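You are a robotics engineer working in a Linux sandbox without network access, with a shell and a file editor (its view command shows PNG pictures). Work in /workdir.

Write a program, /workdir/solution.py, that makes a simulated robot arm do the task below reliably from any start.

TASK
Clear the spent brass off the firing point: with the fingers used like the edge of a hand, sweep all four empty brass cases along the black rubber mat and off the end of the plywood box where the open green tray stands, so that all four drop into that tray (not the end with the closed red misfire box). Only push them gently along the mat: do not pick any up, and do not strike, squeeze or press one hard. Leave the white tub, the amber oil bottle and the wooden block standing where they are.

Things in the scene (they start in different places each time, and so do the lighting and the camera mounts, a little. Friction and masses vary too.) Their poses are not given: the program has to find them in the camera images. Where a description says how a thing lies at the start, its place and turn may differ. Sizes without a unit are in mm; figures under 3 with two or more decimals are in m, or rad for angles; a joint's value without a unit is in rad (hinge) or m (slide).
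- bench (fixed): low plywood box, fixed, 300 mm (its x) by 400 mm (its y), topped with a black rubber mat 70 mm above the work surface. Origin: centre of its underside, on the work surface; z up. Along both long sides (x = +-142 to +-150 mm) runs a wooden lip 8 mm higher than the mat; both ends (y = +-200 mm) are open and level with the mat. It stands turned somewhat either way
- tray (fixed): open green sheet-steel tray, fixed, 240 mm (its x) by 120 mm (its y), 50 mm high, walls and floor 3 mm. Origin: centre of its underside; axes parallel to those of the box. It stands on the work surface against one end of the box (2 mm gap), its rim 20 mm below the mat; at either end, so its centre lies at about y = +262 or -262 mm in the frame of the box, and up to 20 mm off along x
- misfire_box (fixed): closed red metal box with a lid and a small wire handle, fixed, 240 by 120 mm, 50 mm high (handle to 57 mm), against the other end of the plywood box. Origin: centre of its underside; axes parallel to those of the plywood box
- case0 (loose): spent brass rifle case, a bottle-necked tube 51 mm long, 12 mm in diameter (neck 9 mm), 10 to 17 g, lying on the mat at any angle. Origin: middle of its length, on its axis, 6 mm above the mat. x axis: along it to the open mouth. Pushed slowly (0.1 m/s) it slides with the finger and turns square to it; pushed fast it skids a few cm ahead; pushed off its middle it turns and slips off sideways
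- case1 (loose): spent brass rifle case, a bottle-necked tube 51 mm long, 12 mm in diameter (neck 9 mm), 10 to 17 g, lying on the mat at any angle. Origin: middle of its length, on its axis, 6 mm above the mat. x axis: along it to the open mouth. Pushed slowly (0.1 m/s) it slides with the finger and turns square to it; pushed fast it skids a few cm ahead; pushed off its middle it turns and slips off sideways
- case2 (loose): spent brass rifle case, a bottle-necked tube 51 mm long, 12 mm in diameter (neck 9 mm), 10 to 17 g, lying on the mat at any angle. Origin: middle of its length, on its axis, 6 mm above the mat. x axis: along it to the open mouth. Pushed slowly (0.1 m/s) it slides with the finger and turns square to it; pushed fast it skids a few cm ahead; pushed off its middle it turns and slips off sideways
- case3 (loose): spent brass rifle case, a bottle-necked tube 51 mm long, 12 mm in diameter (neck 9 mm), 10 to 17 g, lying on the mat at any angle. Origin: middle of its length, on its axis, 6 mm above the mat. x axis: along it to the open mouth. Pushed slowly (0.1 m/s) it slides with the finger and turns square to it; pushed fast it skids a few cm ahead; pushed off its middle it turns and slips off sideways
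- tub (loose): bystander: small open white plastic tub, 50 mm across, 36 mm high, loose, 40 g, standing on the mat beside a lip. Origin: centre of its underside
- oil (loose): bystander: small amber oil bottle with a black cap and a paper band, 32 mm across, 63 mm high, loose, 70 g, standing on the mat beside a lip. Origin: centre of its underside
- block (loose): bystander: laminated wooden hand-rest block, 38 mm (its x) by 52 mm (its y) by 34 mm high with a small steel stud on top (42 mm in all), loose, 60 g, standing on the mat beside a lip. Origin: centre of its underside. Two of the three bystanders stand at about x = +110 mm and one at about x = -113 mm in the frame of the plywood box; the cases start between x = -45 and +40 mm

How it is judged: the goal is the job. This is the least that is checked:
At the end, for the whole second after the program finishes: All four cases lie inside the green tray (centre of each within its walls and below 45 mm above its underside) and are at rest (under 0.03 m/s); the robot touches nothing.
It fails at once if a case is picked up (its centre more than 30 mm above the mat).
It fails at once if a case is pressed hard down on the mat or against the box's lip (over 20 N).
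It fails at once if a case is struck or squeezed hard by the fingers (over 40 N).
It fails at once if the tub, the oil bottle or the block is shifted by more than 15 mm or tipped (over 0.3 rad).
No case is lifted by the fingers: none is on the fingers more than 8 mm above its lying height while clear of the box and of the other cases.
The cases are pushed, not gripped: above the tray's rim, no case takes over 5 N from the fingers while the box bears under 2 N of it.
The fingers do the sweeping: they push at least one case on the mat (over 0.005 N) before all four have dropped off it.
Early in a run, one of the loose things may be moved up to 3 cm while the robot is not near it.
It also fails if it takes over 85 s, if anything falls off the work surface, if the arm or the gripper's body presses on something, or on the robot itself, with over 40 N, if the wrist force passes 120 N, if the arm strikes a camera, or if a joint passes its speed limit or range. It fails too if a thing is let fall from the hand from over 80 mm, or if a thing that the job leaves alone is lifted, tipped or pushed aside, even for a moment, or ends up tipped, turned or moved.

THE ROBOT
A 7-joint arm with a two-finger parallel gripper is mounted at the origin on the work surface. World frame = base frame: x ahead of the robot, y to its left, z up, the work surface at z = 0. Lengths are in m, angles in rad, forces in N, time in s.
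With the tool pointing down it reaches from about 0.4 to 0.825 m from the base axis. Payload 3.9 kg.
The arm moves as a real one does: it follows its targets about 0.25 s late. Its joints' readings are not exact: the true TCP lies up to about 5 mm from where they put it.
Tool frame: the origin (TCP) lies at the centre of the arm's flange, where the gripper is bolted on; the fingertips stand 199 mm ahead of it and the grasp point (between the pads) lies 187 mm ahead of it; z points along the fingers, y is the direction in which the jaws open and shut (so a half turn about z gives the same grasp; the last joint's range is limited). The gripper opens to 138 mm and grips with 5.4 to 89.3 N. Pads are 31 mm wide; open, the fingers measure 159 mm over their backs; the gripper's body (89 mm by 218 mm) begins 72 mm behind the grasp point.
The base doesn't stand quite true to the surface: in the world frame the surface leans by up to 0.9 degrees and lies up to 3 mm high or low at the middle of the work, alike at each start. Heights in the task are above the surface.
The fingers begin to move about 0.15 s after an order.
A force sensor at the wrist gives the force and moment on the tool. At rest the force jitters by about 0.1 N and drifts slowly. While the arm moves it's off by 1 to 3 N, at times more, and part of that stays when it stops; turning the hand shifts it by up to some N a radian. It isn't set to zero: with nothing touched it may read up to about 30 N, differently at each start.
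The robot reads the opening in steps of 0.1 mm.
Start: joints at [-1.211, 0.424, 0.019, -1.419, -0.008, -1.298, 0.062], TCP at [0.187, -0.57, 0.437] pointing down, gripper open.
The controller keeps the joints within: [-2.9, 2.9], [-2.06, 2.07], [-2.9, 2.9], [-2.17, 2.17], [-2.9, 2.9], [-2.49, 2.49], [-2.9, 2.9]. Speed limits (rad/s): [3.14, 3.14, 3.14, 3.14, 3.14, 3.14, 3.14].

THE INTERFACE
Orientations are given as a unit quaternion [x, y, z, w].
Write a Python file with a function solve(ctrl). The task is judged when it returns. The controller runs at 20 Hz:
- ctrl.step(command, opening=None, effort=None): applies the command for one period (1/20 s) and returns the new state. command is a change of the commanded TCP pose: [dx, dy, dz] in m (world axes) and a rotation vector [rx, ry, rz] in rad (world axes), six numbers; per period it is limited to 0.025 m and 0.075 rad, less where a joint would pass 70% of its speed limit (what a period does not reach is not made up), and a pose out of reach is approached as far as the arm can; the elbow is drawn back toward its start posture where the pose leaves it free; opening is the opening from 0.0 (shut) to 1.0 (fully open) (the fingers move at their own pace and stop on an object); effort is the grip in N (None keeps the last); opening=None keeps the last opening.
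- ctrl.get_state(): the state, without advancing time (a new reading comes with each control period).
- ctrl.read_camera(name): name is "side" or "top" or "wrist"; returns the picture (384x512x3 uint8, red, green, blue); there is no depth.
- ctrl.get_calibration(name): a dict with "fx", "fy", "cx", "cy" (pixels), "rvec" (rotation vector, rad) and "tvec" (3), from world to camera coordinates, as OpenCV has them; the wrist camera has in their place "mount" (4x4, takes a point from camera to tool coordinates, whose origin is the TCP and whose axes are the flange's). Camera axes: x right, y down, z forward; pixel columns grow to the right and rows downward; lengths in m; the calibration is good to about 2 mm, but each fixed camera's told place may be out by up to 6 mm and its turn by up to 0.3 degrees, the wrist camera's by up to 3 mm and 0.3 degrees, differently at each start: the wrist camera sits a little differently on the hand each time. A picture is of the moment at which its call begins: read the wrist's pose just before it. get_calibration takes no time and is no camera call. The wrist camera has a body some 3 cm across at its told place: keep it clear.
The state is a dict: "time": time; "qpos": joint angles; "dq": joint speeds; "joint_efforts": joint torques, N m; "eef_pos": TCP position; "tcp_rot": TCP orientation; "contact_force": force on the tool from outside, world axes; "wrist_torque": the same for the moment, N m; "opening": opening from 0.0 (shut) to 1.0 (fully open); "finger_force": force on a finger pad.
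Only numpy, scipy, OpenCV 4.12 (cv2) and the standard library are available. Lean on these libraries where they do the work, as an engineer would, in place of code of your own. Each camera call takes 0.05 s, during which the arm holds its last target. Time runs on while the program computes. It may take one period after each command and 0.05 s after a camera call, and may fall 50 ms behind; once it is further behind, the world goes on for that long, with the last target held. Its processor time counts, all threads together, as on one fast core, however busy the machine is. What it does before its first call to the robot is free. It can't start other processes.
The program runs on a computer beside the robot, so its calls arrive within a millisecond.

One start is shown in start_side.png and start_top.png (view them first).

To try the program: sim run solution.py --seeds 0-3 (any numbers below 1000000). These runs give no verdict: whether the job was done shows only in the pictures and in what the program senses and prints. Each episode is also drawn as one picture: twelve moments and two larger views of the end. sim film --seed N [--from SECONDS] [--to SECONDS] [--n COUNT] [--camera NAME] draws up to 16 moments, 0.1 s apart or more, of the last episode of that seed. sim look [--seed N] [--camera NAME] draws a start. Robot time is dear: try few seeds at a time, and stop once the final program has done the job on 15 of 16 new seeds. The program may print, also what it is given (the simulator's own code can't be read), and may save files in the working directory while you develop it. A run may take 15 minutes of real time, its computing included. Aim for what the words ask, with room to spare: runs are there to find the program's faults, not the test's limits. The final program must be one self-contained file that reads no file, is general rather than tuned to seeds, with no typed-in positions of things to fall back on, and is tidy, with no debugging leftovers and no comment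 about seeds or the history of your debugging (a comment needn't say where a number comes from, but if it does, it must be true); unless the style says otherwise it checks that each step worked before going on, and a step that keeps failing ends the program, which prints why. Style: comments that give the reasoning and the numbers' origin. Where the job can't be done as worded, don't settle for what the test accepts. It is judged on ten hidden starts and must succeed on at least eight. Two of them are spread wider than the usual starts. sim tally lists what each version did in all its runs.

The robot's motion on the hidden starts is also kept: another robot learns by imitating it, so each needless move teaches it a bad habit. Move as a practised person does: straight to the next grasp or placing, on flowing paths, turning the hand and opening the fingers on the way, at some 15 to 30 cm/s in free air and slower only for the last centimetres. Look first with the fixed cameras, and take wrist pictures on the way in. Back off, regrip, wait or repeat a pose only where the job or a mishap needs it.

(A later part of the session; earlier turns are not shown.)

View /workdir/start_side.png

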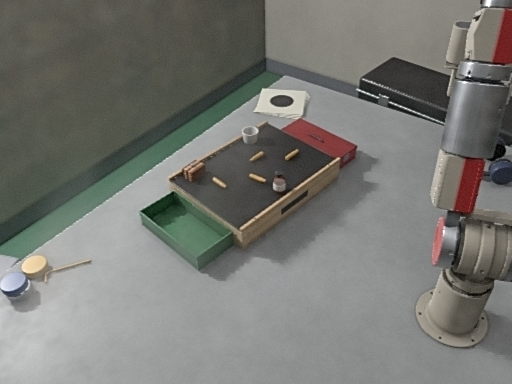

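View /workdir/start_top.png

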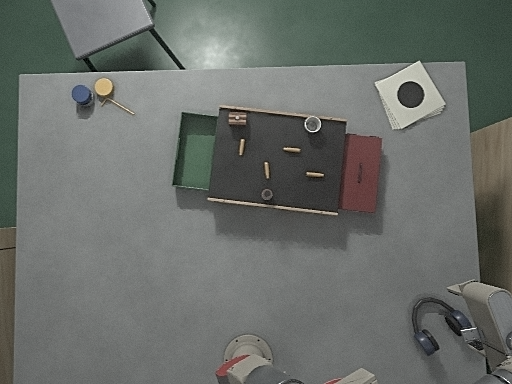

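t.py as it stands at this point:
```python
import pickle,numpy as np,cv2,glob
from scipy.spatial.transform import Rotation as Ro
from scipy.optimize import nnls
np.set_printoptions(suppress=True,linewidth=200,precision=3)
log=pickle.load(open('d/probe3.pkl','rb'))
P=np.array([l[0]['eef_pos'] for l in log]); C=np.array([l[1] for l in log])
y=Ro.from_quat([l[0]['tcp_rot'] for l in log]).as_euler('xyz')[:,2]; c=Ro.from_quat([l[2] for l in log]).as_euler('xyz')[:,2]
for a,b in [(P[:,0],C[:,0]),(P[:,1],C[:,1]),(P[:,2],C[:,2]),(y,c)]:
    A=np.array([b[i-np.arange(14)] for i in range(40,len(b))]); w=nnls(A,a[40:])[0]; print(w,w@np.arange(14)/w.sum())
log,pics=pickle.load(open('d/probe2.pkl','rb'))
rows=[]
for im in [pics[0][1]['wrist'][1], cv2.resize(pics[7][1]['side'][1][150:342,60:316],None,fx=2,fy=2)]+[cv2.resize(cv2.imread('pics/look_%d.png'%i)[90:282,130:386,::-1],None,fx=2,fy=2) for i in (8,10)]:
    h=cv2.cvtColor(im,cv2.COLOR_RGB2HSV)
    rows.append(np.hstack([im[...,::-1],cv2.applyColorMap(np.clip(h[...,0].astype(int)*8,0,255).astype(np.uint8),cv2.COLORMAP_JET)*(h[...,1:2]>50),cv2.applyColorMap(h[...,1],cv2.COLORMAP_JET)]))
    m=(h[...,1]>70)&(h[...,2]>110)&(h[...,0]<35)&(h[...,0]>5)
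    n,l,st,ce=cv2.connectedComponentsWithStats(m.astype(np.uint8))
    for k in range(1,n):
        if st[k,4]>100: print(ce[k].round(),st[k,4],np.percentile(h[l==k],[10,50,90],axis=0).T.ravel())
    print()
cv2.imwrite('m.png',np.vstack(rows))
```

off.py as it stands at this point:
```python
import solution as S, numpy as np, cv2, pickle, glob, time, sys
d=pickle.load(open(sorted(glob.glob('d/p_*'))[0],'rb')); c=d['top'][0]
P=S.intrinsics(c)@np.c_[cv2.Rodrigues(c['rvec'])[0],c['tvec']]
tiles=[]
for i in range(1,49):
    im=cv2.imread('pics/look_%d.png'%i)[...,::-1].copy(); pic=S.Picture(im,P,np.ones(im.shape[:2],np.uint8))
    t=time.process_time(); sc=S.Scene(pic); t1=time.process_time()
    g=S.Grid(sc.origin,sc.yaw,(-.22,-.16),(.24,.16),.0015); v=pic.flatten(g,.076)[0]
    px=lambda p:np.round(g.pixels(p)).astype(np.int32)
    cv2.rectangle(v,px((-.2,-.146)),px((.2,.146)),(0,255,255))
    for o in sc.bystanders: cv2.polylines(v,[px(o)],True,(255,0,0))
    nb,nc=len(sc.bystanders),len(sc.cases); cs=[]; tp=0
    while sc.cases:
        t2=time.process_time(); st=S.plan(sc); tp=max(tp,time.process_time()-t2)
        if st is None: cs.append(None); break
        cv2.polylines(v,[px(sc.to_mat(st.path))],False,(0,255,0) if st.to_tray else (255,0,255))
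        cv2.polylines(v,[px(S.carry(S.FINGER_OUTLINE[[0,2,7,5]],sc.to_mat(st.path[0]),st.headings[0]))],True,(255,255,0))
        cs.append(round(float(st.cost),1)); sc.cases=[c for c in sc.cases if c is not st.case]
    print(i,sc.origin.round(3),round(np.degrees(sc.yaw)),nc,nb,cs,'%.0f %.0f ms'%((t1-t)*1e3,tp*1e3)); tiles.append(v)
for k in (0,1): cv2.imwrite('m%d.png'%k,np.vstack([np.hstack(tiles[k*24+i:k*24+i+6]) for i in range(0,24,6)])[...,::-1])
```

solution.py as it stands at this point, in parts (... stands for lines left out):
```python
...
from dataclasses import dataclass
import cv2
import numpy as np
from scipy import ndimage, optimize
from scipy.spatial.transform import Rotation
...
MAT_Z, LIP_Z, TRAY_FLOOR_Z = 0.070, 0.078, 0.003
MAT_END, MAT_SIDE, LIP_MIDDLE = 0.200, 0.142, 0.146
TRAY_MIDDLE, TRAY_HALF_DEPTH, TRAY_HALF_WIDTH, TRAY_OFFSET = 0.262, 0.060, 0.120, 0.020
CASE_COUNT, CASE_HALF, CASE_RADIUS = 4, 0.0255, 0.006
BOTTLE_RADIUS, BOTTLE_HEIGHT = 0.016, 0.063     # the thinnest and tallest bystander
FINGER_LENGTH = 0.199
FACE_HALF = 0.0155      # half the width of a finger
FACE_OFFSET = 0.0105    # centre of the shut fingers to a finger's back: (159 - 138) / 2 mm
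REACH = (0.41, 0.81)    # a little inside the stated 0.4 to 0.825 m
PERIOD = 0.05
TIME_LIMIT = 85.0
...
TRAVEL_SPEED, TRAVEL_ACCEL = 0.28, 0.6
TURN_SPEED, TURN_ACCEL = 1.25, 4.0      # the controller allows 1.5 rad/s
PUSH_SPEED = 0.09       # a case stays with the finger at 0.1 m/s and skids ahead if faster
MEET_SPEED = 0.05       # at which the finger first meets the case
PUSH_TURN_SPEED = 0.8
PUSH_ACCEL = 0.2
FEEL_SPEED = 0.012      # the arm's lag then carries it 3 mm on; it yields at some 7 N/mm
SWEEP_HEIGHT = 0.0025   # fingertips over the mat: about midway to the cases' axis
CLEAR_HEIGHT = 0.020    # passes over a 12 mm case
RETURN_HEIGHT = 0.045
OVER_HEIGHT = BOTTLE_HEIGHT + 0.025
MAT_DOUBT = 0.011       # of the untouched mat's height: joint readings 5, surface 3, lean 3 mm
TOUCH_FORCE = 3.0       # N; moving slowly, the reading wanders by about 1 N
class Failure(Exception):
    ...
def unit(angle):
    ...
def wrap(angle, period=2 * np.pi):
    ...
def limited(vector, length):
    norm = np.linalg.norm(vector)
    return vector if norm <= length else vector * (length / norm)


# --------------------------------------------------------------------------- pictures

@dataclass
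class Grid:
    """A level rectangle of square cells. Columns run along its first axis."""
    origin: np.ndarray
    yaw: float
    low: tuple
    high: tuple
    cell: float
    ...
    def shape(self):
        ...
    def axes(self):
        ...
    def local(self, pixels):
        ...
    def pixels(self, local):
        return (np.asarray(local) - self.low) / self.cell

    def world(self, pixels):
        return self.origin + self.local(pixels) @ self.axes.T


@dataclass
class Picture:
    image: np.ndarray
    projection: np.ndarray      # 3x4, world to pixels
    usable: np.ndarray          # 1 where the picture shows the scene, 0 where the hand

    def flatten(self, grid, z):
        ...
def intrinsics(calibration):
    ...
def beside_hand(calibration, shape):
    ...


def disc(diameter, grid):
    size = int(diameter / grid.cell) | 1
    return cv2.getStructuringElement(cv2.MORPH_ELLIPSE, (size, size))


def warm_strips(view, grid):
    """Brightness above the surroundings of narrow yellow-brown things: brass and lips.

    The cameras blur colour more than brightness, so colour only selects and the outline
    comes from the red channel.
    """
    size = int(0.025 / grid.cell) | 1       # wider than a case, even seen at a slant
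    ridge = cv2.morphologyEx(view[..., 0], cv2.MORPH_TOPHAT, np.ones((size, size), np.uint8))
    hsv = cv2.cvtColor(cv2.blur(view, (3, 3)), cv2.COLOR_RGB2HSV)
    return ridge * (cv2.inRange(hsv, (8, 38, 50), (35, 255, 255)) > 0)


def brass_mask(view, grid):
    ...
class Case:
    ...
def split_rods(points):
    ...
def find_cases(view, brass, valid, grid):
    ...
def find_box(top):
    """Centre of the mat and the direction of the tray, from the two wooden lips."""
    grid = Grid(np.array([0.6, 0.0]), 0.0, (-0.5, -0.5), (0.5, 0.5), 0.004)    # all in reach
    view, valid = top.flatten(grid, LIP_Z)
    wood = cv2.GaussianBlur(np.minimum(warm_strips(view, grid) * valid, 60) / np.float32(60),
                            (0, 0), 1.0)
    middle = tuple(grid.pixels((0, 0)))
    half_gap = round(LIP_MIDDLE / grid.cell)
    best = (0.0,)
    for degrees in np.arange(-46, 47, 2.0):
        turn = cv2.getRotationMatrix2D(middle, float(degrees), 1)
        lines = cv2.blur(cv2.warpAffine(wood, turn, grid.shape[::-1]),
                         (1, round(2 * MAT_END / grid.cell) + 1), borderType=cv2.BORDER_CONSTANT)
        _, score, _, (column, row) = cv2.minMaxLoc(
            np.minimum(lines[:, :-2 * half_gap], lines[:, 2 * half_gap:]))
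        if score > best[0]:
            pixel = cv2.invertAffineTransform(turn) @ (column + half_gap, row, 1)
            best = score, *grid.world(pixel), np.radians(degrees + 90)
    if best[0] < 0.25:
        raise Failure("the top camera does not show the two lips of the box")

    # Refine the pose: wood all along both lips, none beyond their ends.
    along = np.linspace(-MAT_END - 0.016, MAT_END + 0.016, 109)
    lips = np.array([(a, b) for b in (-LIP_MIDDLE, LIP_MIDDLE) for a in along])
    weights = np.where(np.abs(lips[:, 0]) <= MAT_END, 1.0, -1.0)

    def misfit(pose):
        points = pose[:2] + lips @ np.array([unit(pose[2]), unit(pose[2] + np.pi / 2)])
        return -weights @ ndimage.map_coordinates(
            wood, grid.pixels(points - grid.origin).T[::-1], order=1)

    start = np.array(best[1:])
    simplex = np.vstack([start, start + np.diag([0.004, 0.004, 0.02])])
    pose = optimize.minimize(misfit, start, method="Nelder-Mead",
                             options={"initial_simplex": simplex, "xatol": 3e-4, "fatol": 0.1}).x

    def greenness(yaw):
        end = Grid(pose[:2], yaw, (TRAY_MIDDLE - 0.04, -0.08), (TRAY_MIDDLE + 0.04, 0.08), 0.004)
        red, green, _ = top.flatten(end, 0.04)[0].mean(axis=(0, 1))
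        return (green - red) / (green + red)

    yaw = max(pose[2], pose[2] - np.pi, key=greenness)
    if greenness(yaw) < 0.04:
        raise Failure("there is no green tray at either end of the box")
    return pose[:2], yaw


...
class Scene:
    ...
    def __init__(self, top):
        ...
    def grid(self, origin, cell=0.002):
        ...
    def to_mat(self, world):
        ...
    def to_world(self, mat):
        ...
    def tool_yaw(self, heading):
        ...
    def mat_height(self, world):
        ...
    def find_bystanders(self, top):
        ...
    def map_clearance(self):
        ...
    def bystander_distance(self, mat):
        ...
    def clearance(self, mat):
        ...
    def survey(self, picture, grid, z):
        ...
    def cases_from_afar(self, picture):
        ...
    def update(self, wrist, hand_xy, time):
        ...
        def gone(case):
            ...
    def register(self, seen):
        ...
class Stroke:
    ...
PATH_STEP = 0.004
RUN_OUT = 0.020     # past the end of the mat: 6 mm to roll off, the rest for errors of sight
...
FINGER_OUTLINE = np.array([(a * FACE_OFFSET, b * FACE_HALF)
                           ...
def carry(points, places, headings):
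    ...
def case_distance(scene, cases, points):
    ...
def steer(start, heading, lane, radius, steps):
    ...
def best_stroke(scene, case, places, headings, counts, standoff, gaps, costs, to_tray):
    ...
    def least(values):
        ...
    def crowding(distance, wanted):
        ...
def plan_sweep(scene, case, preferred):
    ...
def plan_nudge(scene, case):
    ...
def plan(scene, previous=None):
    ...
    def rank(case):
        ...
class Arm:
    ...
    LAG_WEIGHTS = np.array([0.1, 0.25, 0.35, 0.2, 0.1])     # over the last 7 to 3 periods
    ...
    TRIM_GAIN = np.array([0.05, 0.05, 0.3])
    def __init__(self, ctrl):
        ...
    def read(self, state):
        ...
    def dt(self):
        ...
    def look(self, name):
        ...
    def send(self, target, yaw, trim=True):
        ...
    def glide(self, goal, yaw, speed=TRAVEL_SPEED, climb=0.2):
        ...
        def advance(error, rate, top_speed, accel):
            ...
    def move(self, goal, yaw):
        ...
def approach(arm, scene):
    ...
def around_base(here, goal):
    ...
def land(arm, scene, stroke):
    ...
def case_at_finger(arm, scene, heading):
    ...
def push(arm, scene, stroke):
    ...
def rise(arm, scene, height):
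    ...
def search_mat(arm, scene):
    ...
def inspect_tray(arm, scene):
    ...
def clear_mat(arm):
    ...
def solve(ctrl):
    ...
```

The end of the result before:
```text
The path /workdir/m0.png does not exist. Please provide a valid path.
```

```bash
cd /workdir; cat > t.py <<'E'
import solution as S, numpy as np, cv2, pickle, glob
d=pickle.load(open(sorted(glob.glob('d/p_*'))[0],'rb')); c=d['top'][0]
P=S.intrinsics(c)@np.c_[cv2.Rodrigues(c['rvec'])[0],c['tvec']]
grid = S.Grid(np.array([0.6, 0.0]), 0.0, (-0.5, -0.5), (0.5, 0.5), 0.004)
r=[]
for i in range(1,49):
    im=cv2.imread('pics/look_%d.png'%i)[...,::-1].copy(); pic=S.Picture(im,P,np.ones(im.shape[:2],np.uint8))
    try: S.find_box(pic)
    except S.Failure as e:
        print(i,e); v=pic.flatten(grid,.078)[0]; w=S.warm_strips(v,grid); h=cv2.cvtColor(cv2.blur(v,(3,3)),cv2.COLOR_RGB2HSV)
        r.append(np.vstack([v,np.dstack([w]*3),np.dstack([np.minimum(h[...,1],63)*4]*3)]))
cv2.imwrite('m.png',cv2.resize(np.hstack(r[:4])[...,::-1],None,fx=1.6,fy=1.6))
E
python3 t.py
```

View /workdir/m.png

```text
2 the top camera does not show the two lips of the box
3 the top camera does not show the two lips of the box
4 the top camera does not show the two lips of the box
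5 the top camera does not show the two lips of the box
6 the top camera does not show the two lips of the box
7 the top camera does not show the two lips of the box
9 the top camera does not show the two lips of the box
11 the top camera does not show the two lips of the box
12 the top camera does not show the two lips of the box
13 the top camera does not show the two lips of the box
14 the top camera does not show the two lips of the box
15 the top camera does not show the two lips of the box
16 the top camera does not show the two lips of the box
17 the top camera does not show the two lips of the box
18 the top camera does not show the two lips of the box
19 the top camera does not show the two lips of the box
20 the top camera does not show the two lips of the box
21 the top camera does not show the two lips of the box
22 the top camera does not show the two lips of the box
24 the top camera does not show the two lips of the box
25 the top camera does not show the two lips of the box
26 the top camera does not show the two lips of the box
27 the top camera does not show the two lips of the box
28 the top camera does not show the two lips of the box
29 the top camera does not show the two lips of the box
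30 the top camera does not show the two lips of the box
31 the top camera does not show the two lips of the box
32 the top camera does not show the two lips of the box
33 the top camera does not show the two lips of the box
34 the top camera does not show the two lips of the box
35 the top camera does not show the two lips of the box
36 the top camera does not show the two lips of the box
37 the top camera does not show the two lips of the box
38 the top camera does not show the two lips of the box
39 the top camera does not show the two lips of the box
40 the top camera does not show the two lips of the box
41 the top camera does not show the two lips of the box
43 the top camera does not show the two lips of the box
44 the top camera does not show the two lips of the box
45 the top camera does not show the two lips of the box
47 the top camera does not show the two lips of the box
48 the top camera does not show the two lips of the box
```

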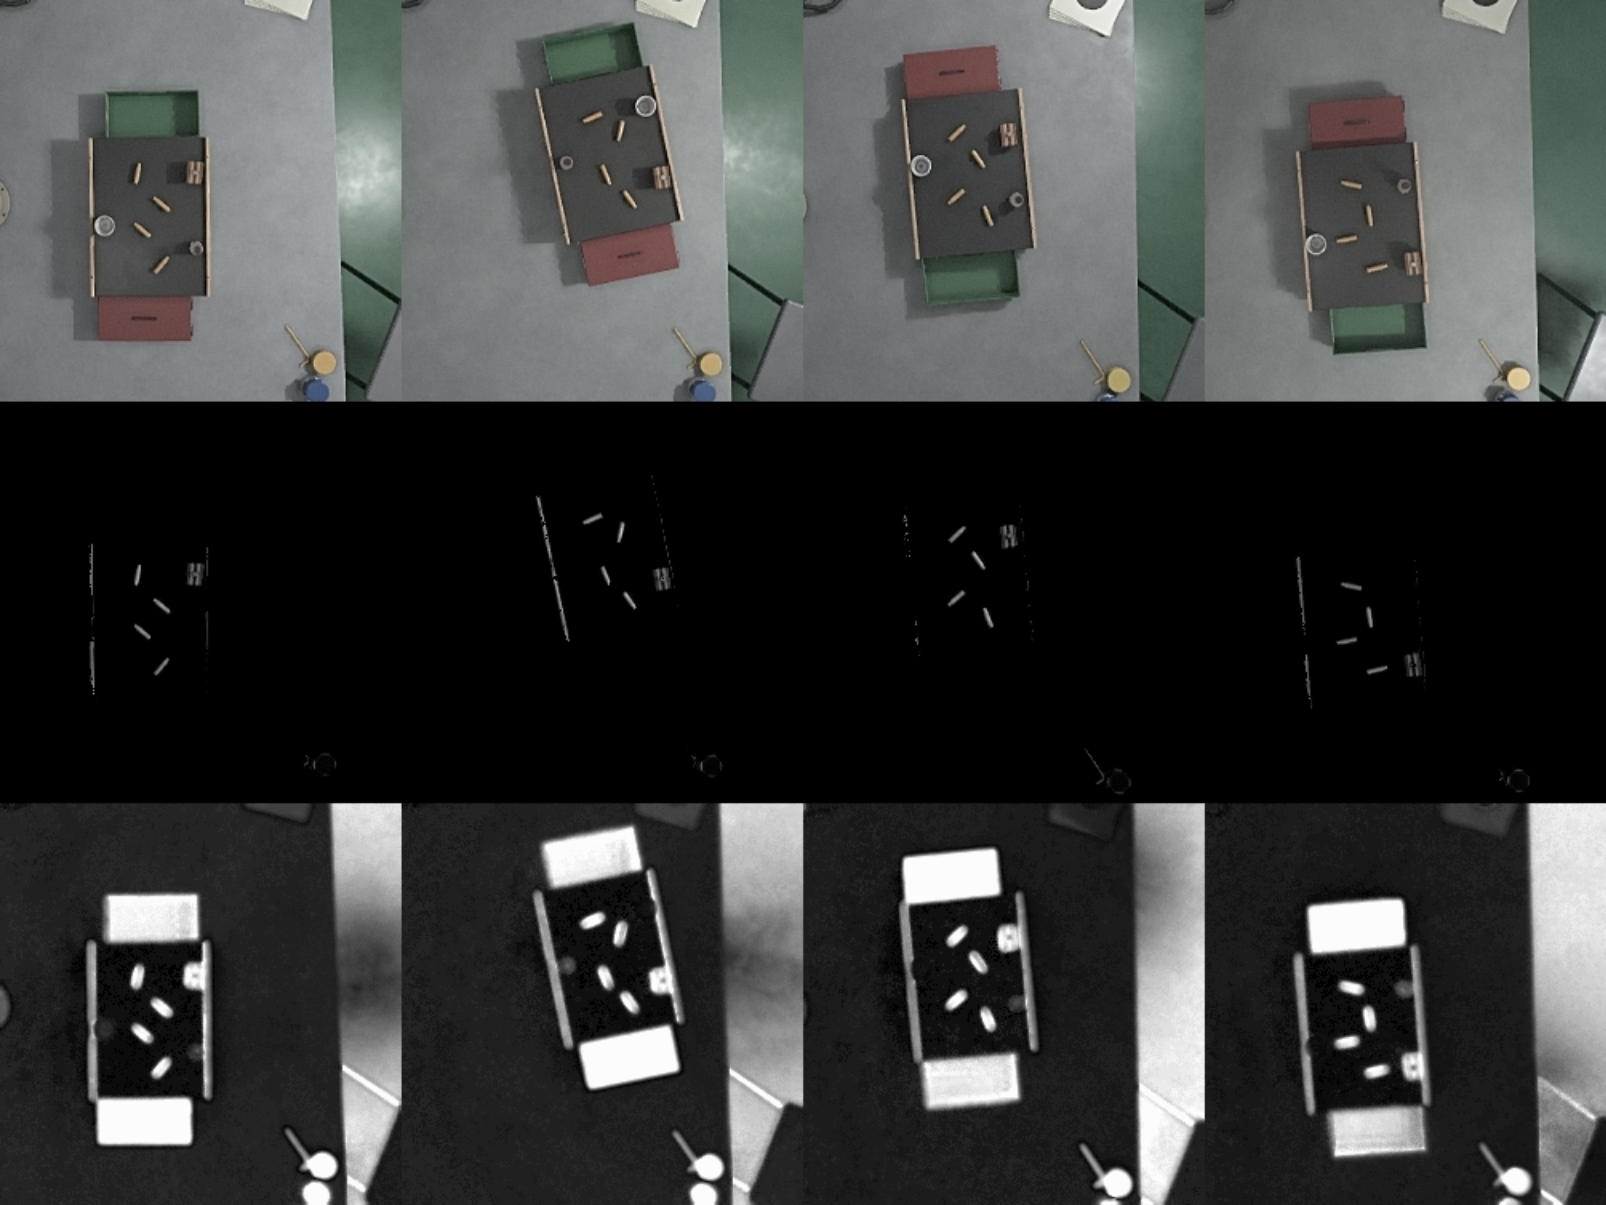

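```bash
cd /workdir; python3 - <<'E'
s=open('solution.py').read()
a=s.index('def warm_strips'); b=s.index('@dataclass\nclass Case')
s=s[:a]+'''def ridges(channel, grid):
    """By how much things under 25 mm wide, such as a case or a lip, exceed their surroundings."""
    size = int(0.025 / grid.cell) | 1
    return cv2.morphologyEx(channel, cv2.MORPH_TOPHAT, np.ones((size, size), np.uint8))


def brass_mask(view, grid):
    """The cameras blur colour more than brightness, so colour only selects, and the outline
    comes from the red channel."""
    hsv = cv2.cvtColor(cv2.blur(view, (3, 3)), cv2.COLOR_RGB2HSV)
    ridge = ridges(view[..., 0], grid) * (cv2.inRange(hsv, (8, 38, 50), (35, 255, 255)) > 0)
    return (ridge > 30) & (ridge > 0.35 * cv2.dilate(ridge, disc(0.013, grid)))


'''+s[b:]
s=s.replace('''    wood = cv2.GaussianBlur(np.minimum(warm_strips(view, grid) * valid, 60) / np.float32(60),
                            (0, 0), 1.0)
''','''    # A lip is a line both brighter and warmer than what lies beside it, in any tint of light.
    warmth = cv2.addWeighted(view[..., 0], 1, view[..., 2], -1, 100)
    wood = (np.minimum(ridges(view[..., 0], grid) / 50, 1)
            * np.clip((ridges(warmth, grid) - 3.0) / 10, 0, 1) * valid)
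    wood = cv2.GaussianBlur(wood.astype(np.float32), (0, 0), 1.0)
''').replace("if best[0] < 0.25","if best[0] < 0.15")
open('solution.py','w').write(s)
E
python3 off.py
```

View /workdir/m0.png

```text
1 [ 0.483 -0.103] -101 4 3 [0.2, 0.2, 0.3, 0.4] 49 6 ms
2 [0.474 0.04 ] -90 4 3 [1.5, 0.7, 0.7, 0.9] 49 7 ms
3 [ 0.619 -0.114] -102 4 3 [0.1, 1.0, 1.4, 1.7] 46 10 ms
4 [ 0.513 -0.067] 85 4 3 [1.2, 0.5, 1.0, 0.7] 45 29 ms
5 [0.493 0.065] 86 4 3 [0.1, 0.2, 1.5, 0.3] 50 14 ms
6 [0.574 0.127] -99 4 3 [0.1, 1.0, 1.7, 0.2] 45 8 ms
7 [0.515 0.07 ] 94 4 3 [0.2, 2.5, 0.1, 1.5] 54 9 ms
8 [0.494 0.006] 97 4 3 [1.4, 0.6, 0.7, 1.1] 51 6 ms
9 [ 0.623 -0.112] -101 4 3 [0.7, 0.9, 1.5, 1.4] 47 10 ms
10 [0.535 0.038] 79 4 3 [1.1, 0.5, 0.5, 1.6] 51 10 ms
11 [0.605 0.076] -99 4 3 [0.2, 2.2, 1.8, 1.6] 37 8 ms
12 [0.635 0.06 ] -96 4 4 [0.1, 0.8, 0.2, 2.7] 41 6 ms
13 [0.637 0.041] 96 4 4 [0.1, 0.6, 0.4, 1.6] 44 7 ms
14 [0.542 0.115] 78 4 3 [0.3, 0.2, 0.4, 0.7] 46 5 ms
15 [ 0.522 -0.119] -93 4 3 [0.8, 0.4, 3.2, 0.1] 45 7 ms
16 [ 0.54  -0.022] 85 4 3 [3.2, 0.9, 1.7, 0.4] 51 9 ms
17 [ 0.509 -0.086] 78 4 3 [2.1, 0.9, 1.4, 1.6] 42 10 ms
18 [0.553 0.072] 79 4 3 [1.3, 0.1, 1.0, 0.4] 42 8 ms
19 [ 0.552 -0.03 ] 89 4 3 [2.0, 0.4, 0.5, 1.2] 49 8 ms
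20 [0.501 0.07 ] 81 4 3 [1.8, 0.1, 0.3, 1.8] 48 7 ms
21 [ 0.556 -0.112] 93 4 3 [0.5, 0.6, 0.1, 0.5] 45 5 ms
22 [ 0.551 -0.071] -101 4 3 [0.2, 0.8, 1.0, 0.2] 38 7 ms
23 [ 0.503 -0.062] -92 4 3 [0.2, 1.5, 1.7, 1.3] 42 8 ms
24 [ 0.58  -0.141] -93 4 3 [0.3, 0.1, 1.4, 1.1] 41 11 ms
25 [ 0.609 -0.038] 93 4 3 [0.5, 1.1, 1.4, 0.3] 44 9 ms
26 [ 0.494 -0.133] -96 4 3 [1.5, 1.5, 0.0, 3.3] 63 12 ms
27 [ 0.631 -0.067] -102 3 4 [0.9, 1.4, 2.4] 48 7 ms
28 [ 0.626 -0.086] -95 4 3 [2.1, 0.3, 0.1, 0.7] 59 10 ms
29 [0.481 0.107] 93 4 3 [0.2, 1.0, 1.7, 0.7] 57 9 ms
30 [0.502 0.   ] -93 4 3 [1.6, 0.1, 1.1, 0.4] 78 7 ms
31 [0.508 0.026] 86 4 3 [0.1, 0.2, 1.4, 0.6] 50 83 ms
32 [ 0.623 -0.099] -98 4 3 [1.3, 0.0, 0.9, 0.5] 59 21 ms
33 [0.647 0.009] 91 4 4 [0.5, 0.1, 1.2, 0.5] 52 10 ms
34 [0.559 0.082] 100 4 3 [0.2, 0.5, 1.8, 0.2] 49 49 ms
35 [0.545 0.066] -94 4 3 [1.0, 0.2, 1.9, 0.0] 53 17 ms
36 [0.464 0.06 ] -85 4 3 [1.7, 1.3, 0.3, 1.3] 58 9 ms
37 [ 0.474 -0.102] 91 4 3 [0.9, 0.8, 0.8, 0.7] 49 7 ms
38 [0.514 0.069] 85 4 3 [0.1, 0.1, 0.5, 0.5] 47 5 ms
39 [0.572 0.041] 79 4 3 [0.2, 0.6, 1.5, 1.8] 50 26 ms
40 [0.501 0.137] 96 4 3 [0.2, 1.0, 0.7, 0.5] 104 21 ms
41 [0.537 0.059] -88 4 3 [0.2, 0.8, 0.2, 0.1] 85 17 ms
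42 [ 0.525 -0.064] -84 4 3 [1.4, 0.6, 1.3, 0.2] 131 40 ms
43 [0.558 0.031] -79 4 3 [1.3, 1.2, 0.5, 0.1] 132 19 ms
44 [0.625 0.047] 96 4 3 [0.3, 0.4, 2.1, 1.2] 139 75 ms
45 [ 0.582 -0.05 ] -88 4 3 [0.2, 0.8, 0.9, 0.7] 46 5 ms
46 [0.597 0.044] -99 4 3 [1.2, 1.7, 0.1, 0.5] 44 7 ms
47 [0.544 0.031] 92 4 3 [0.2, 0.6, 1.9, 1.3] 43 7 ms
48 [ 0.618 -0.083] -87 4 3 [0.1, 0.2, 0.4, 2.0] 37 26 ms
```

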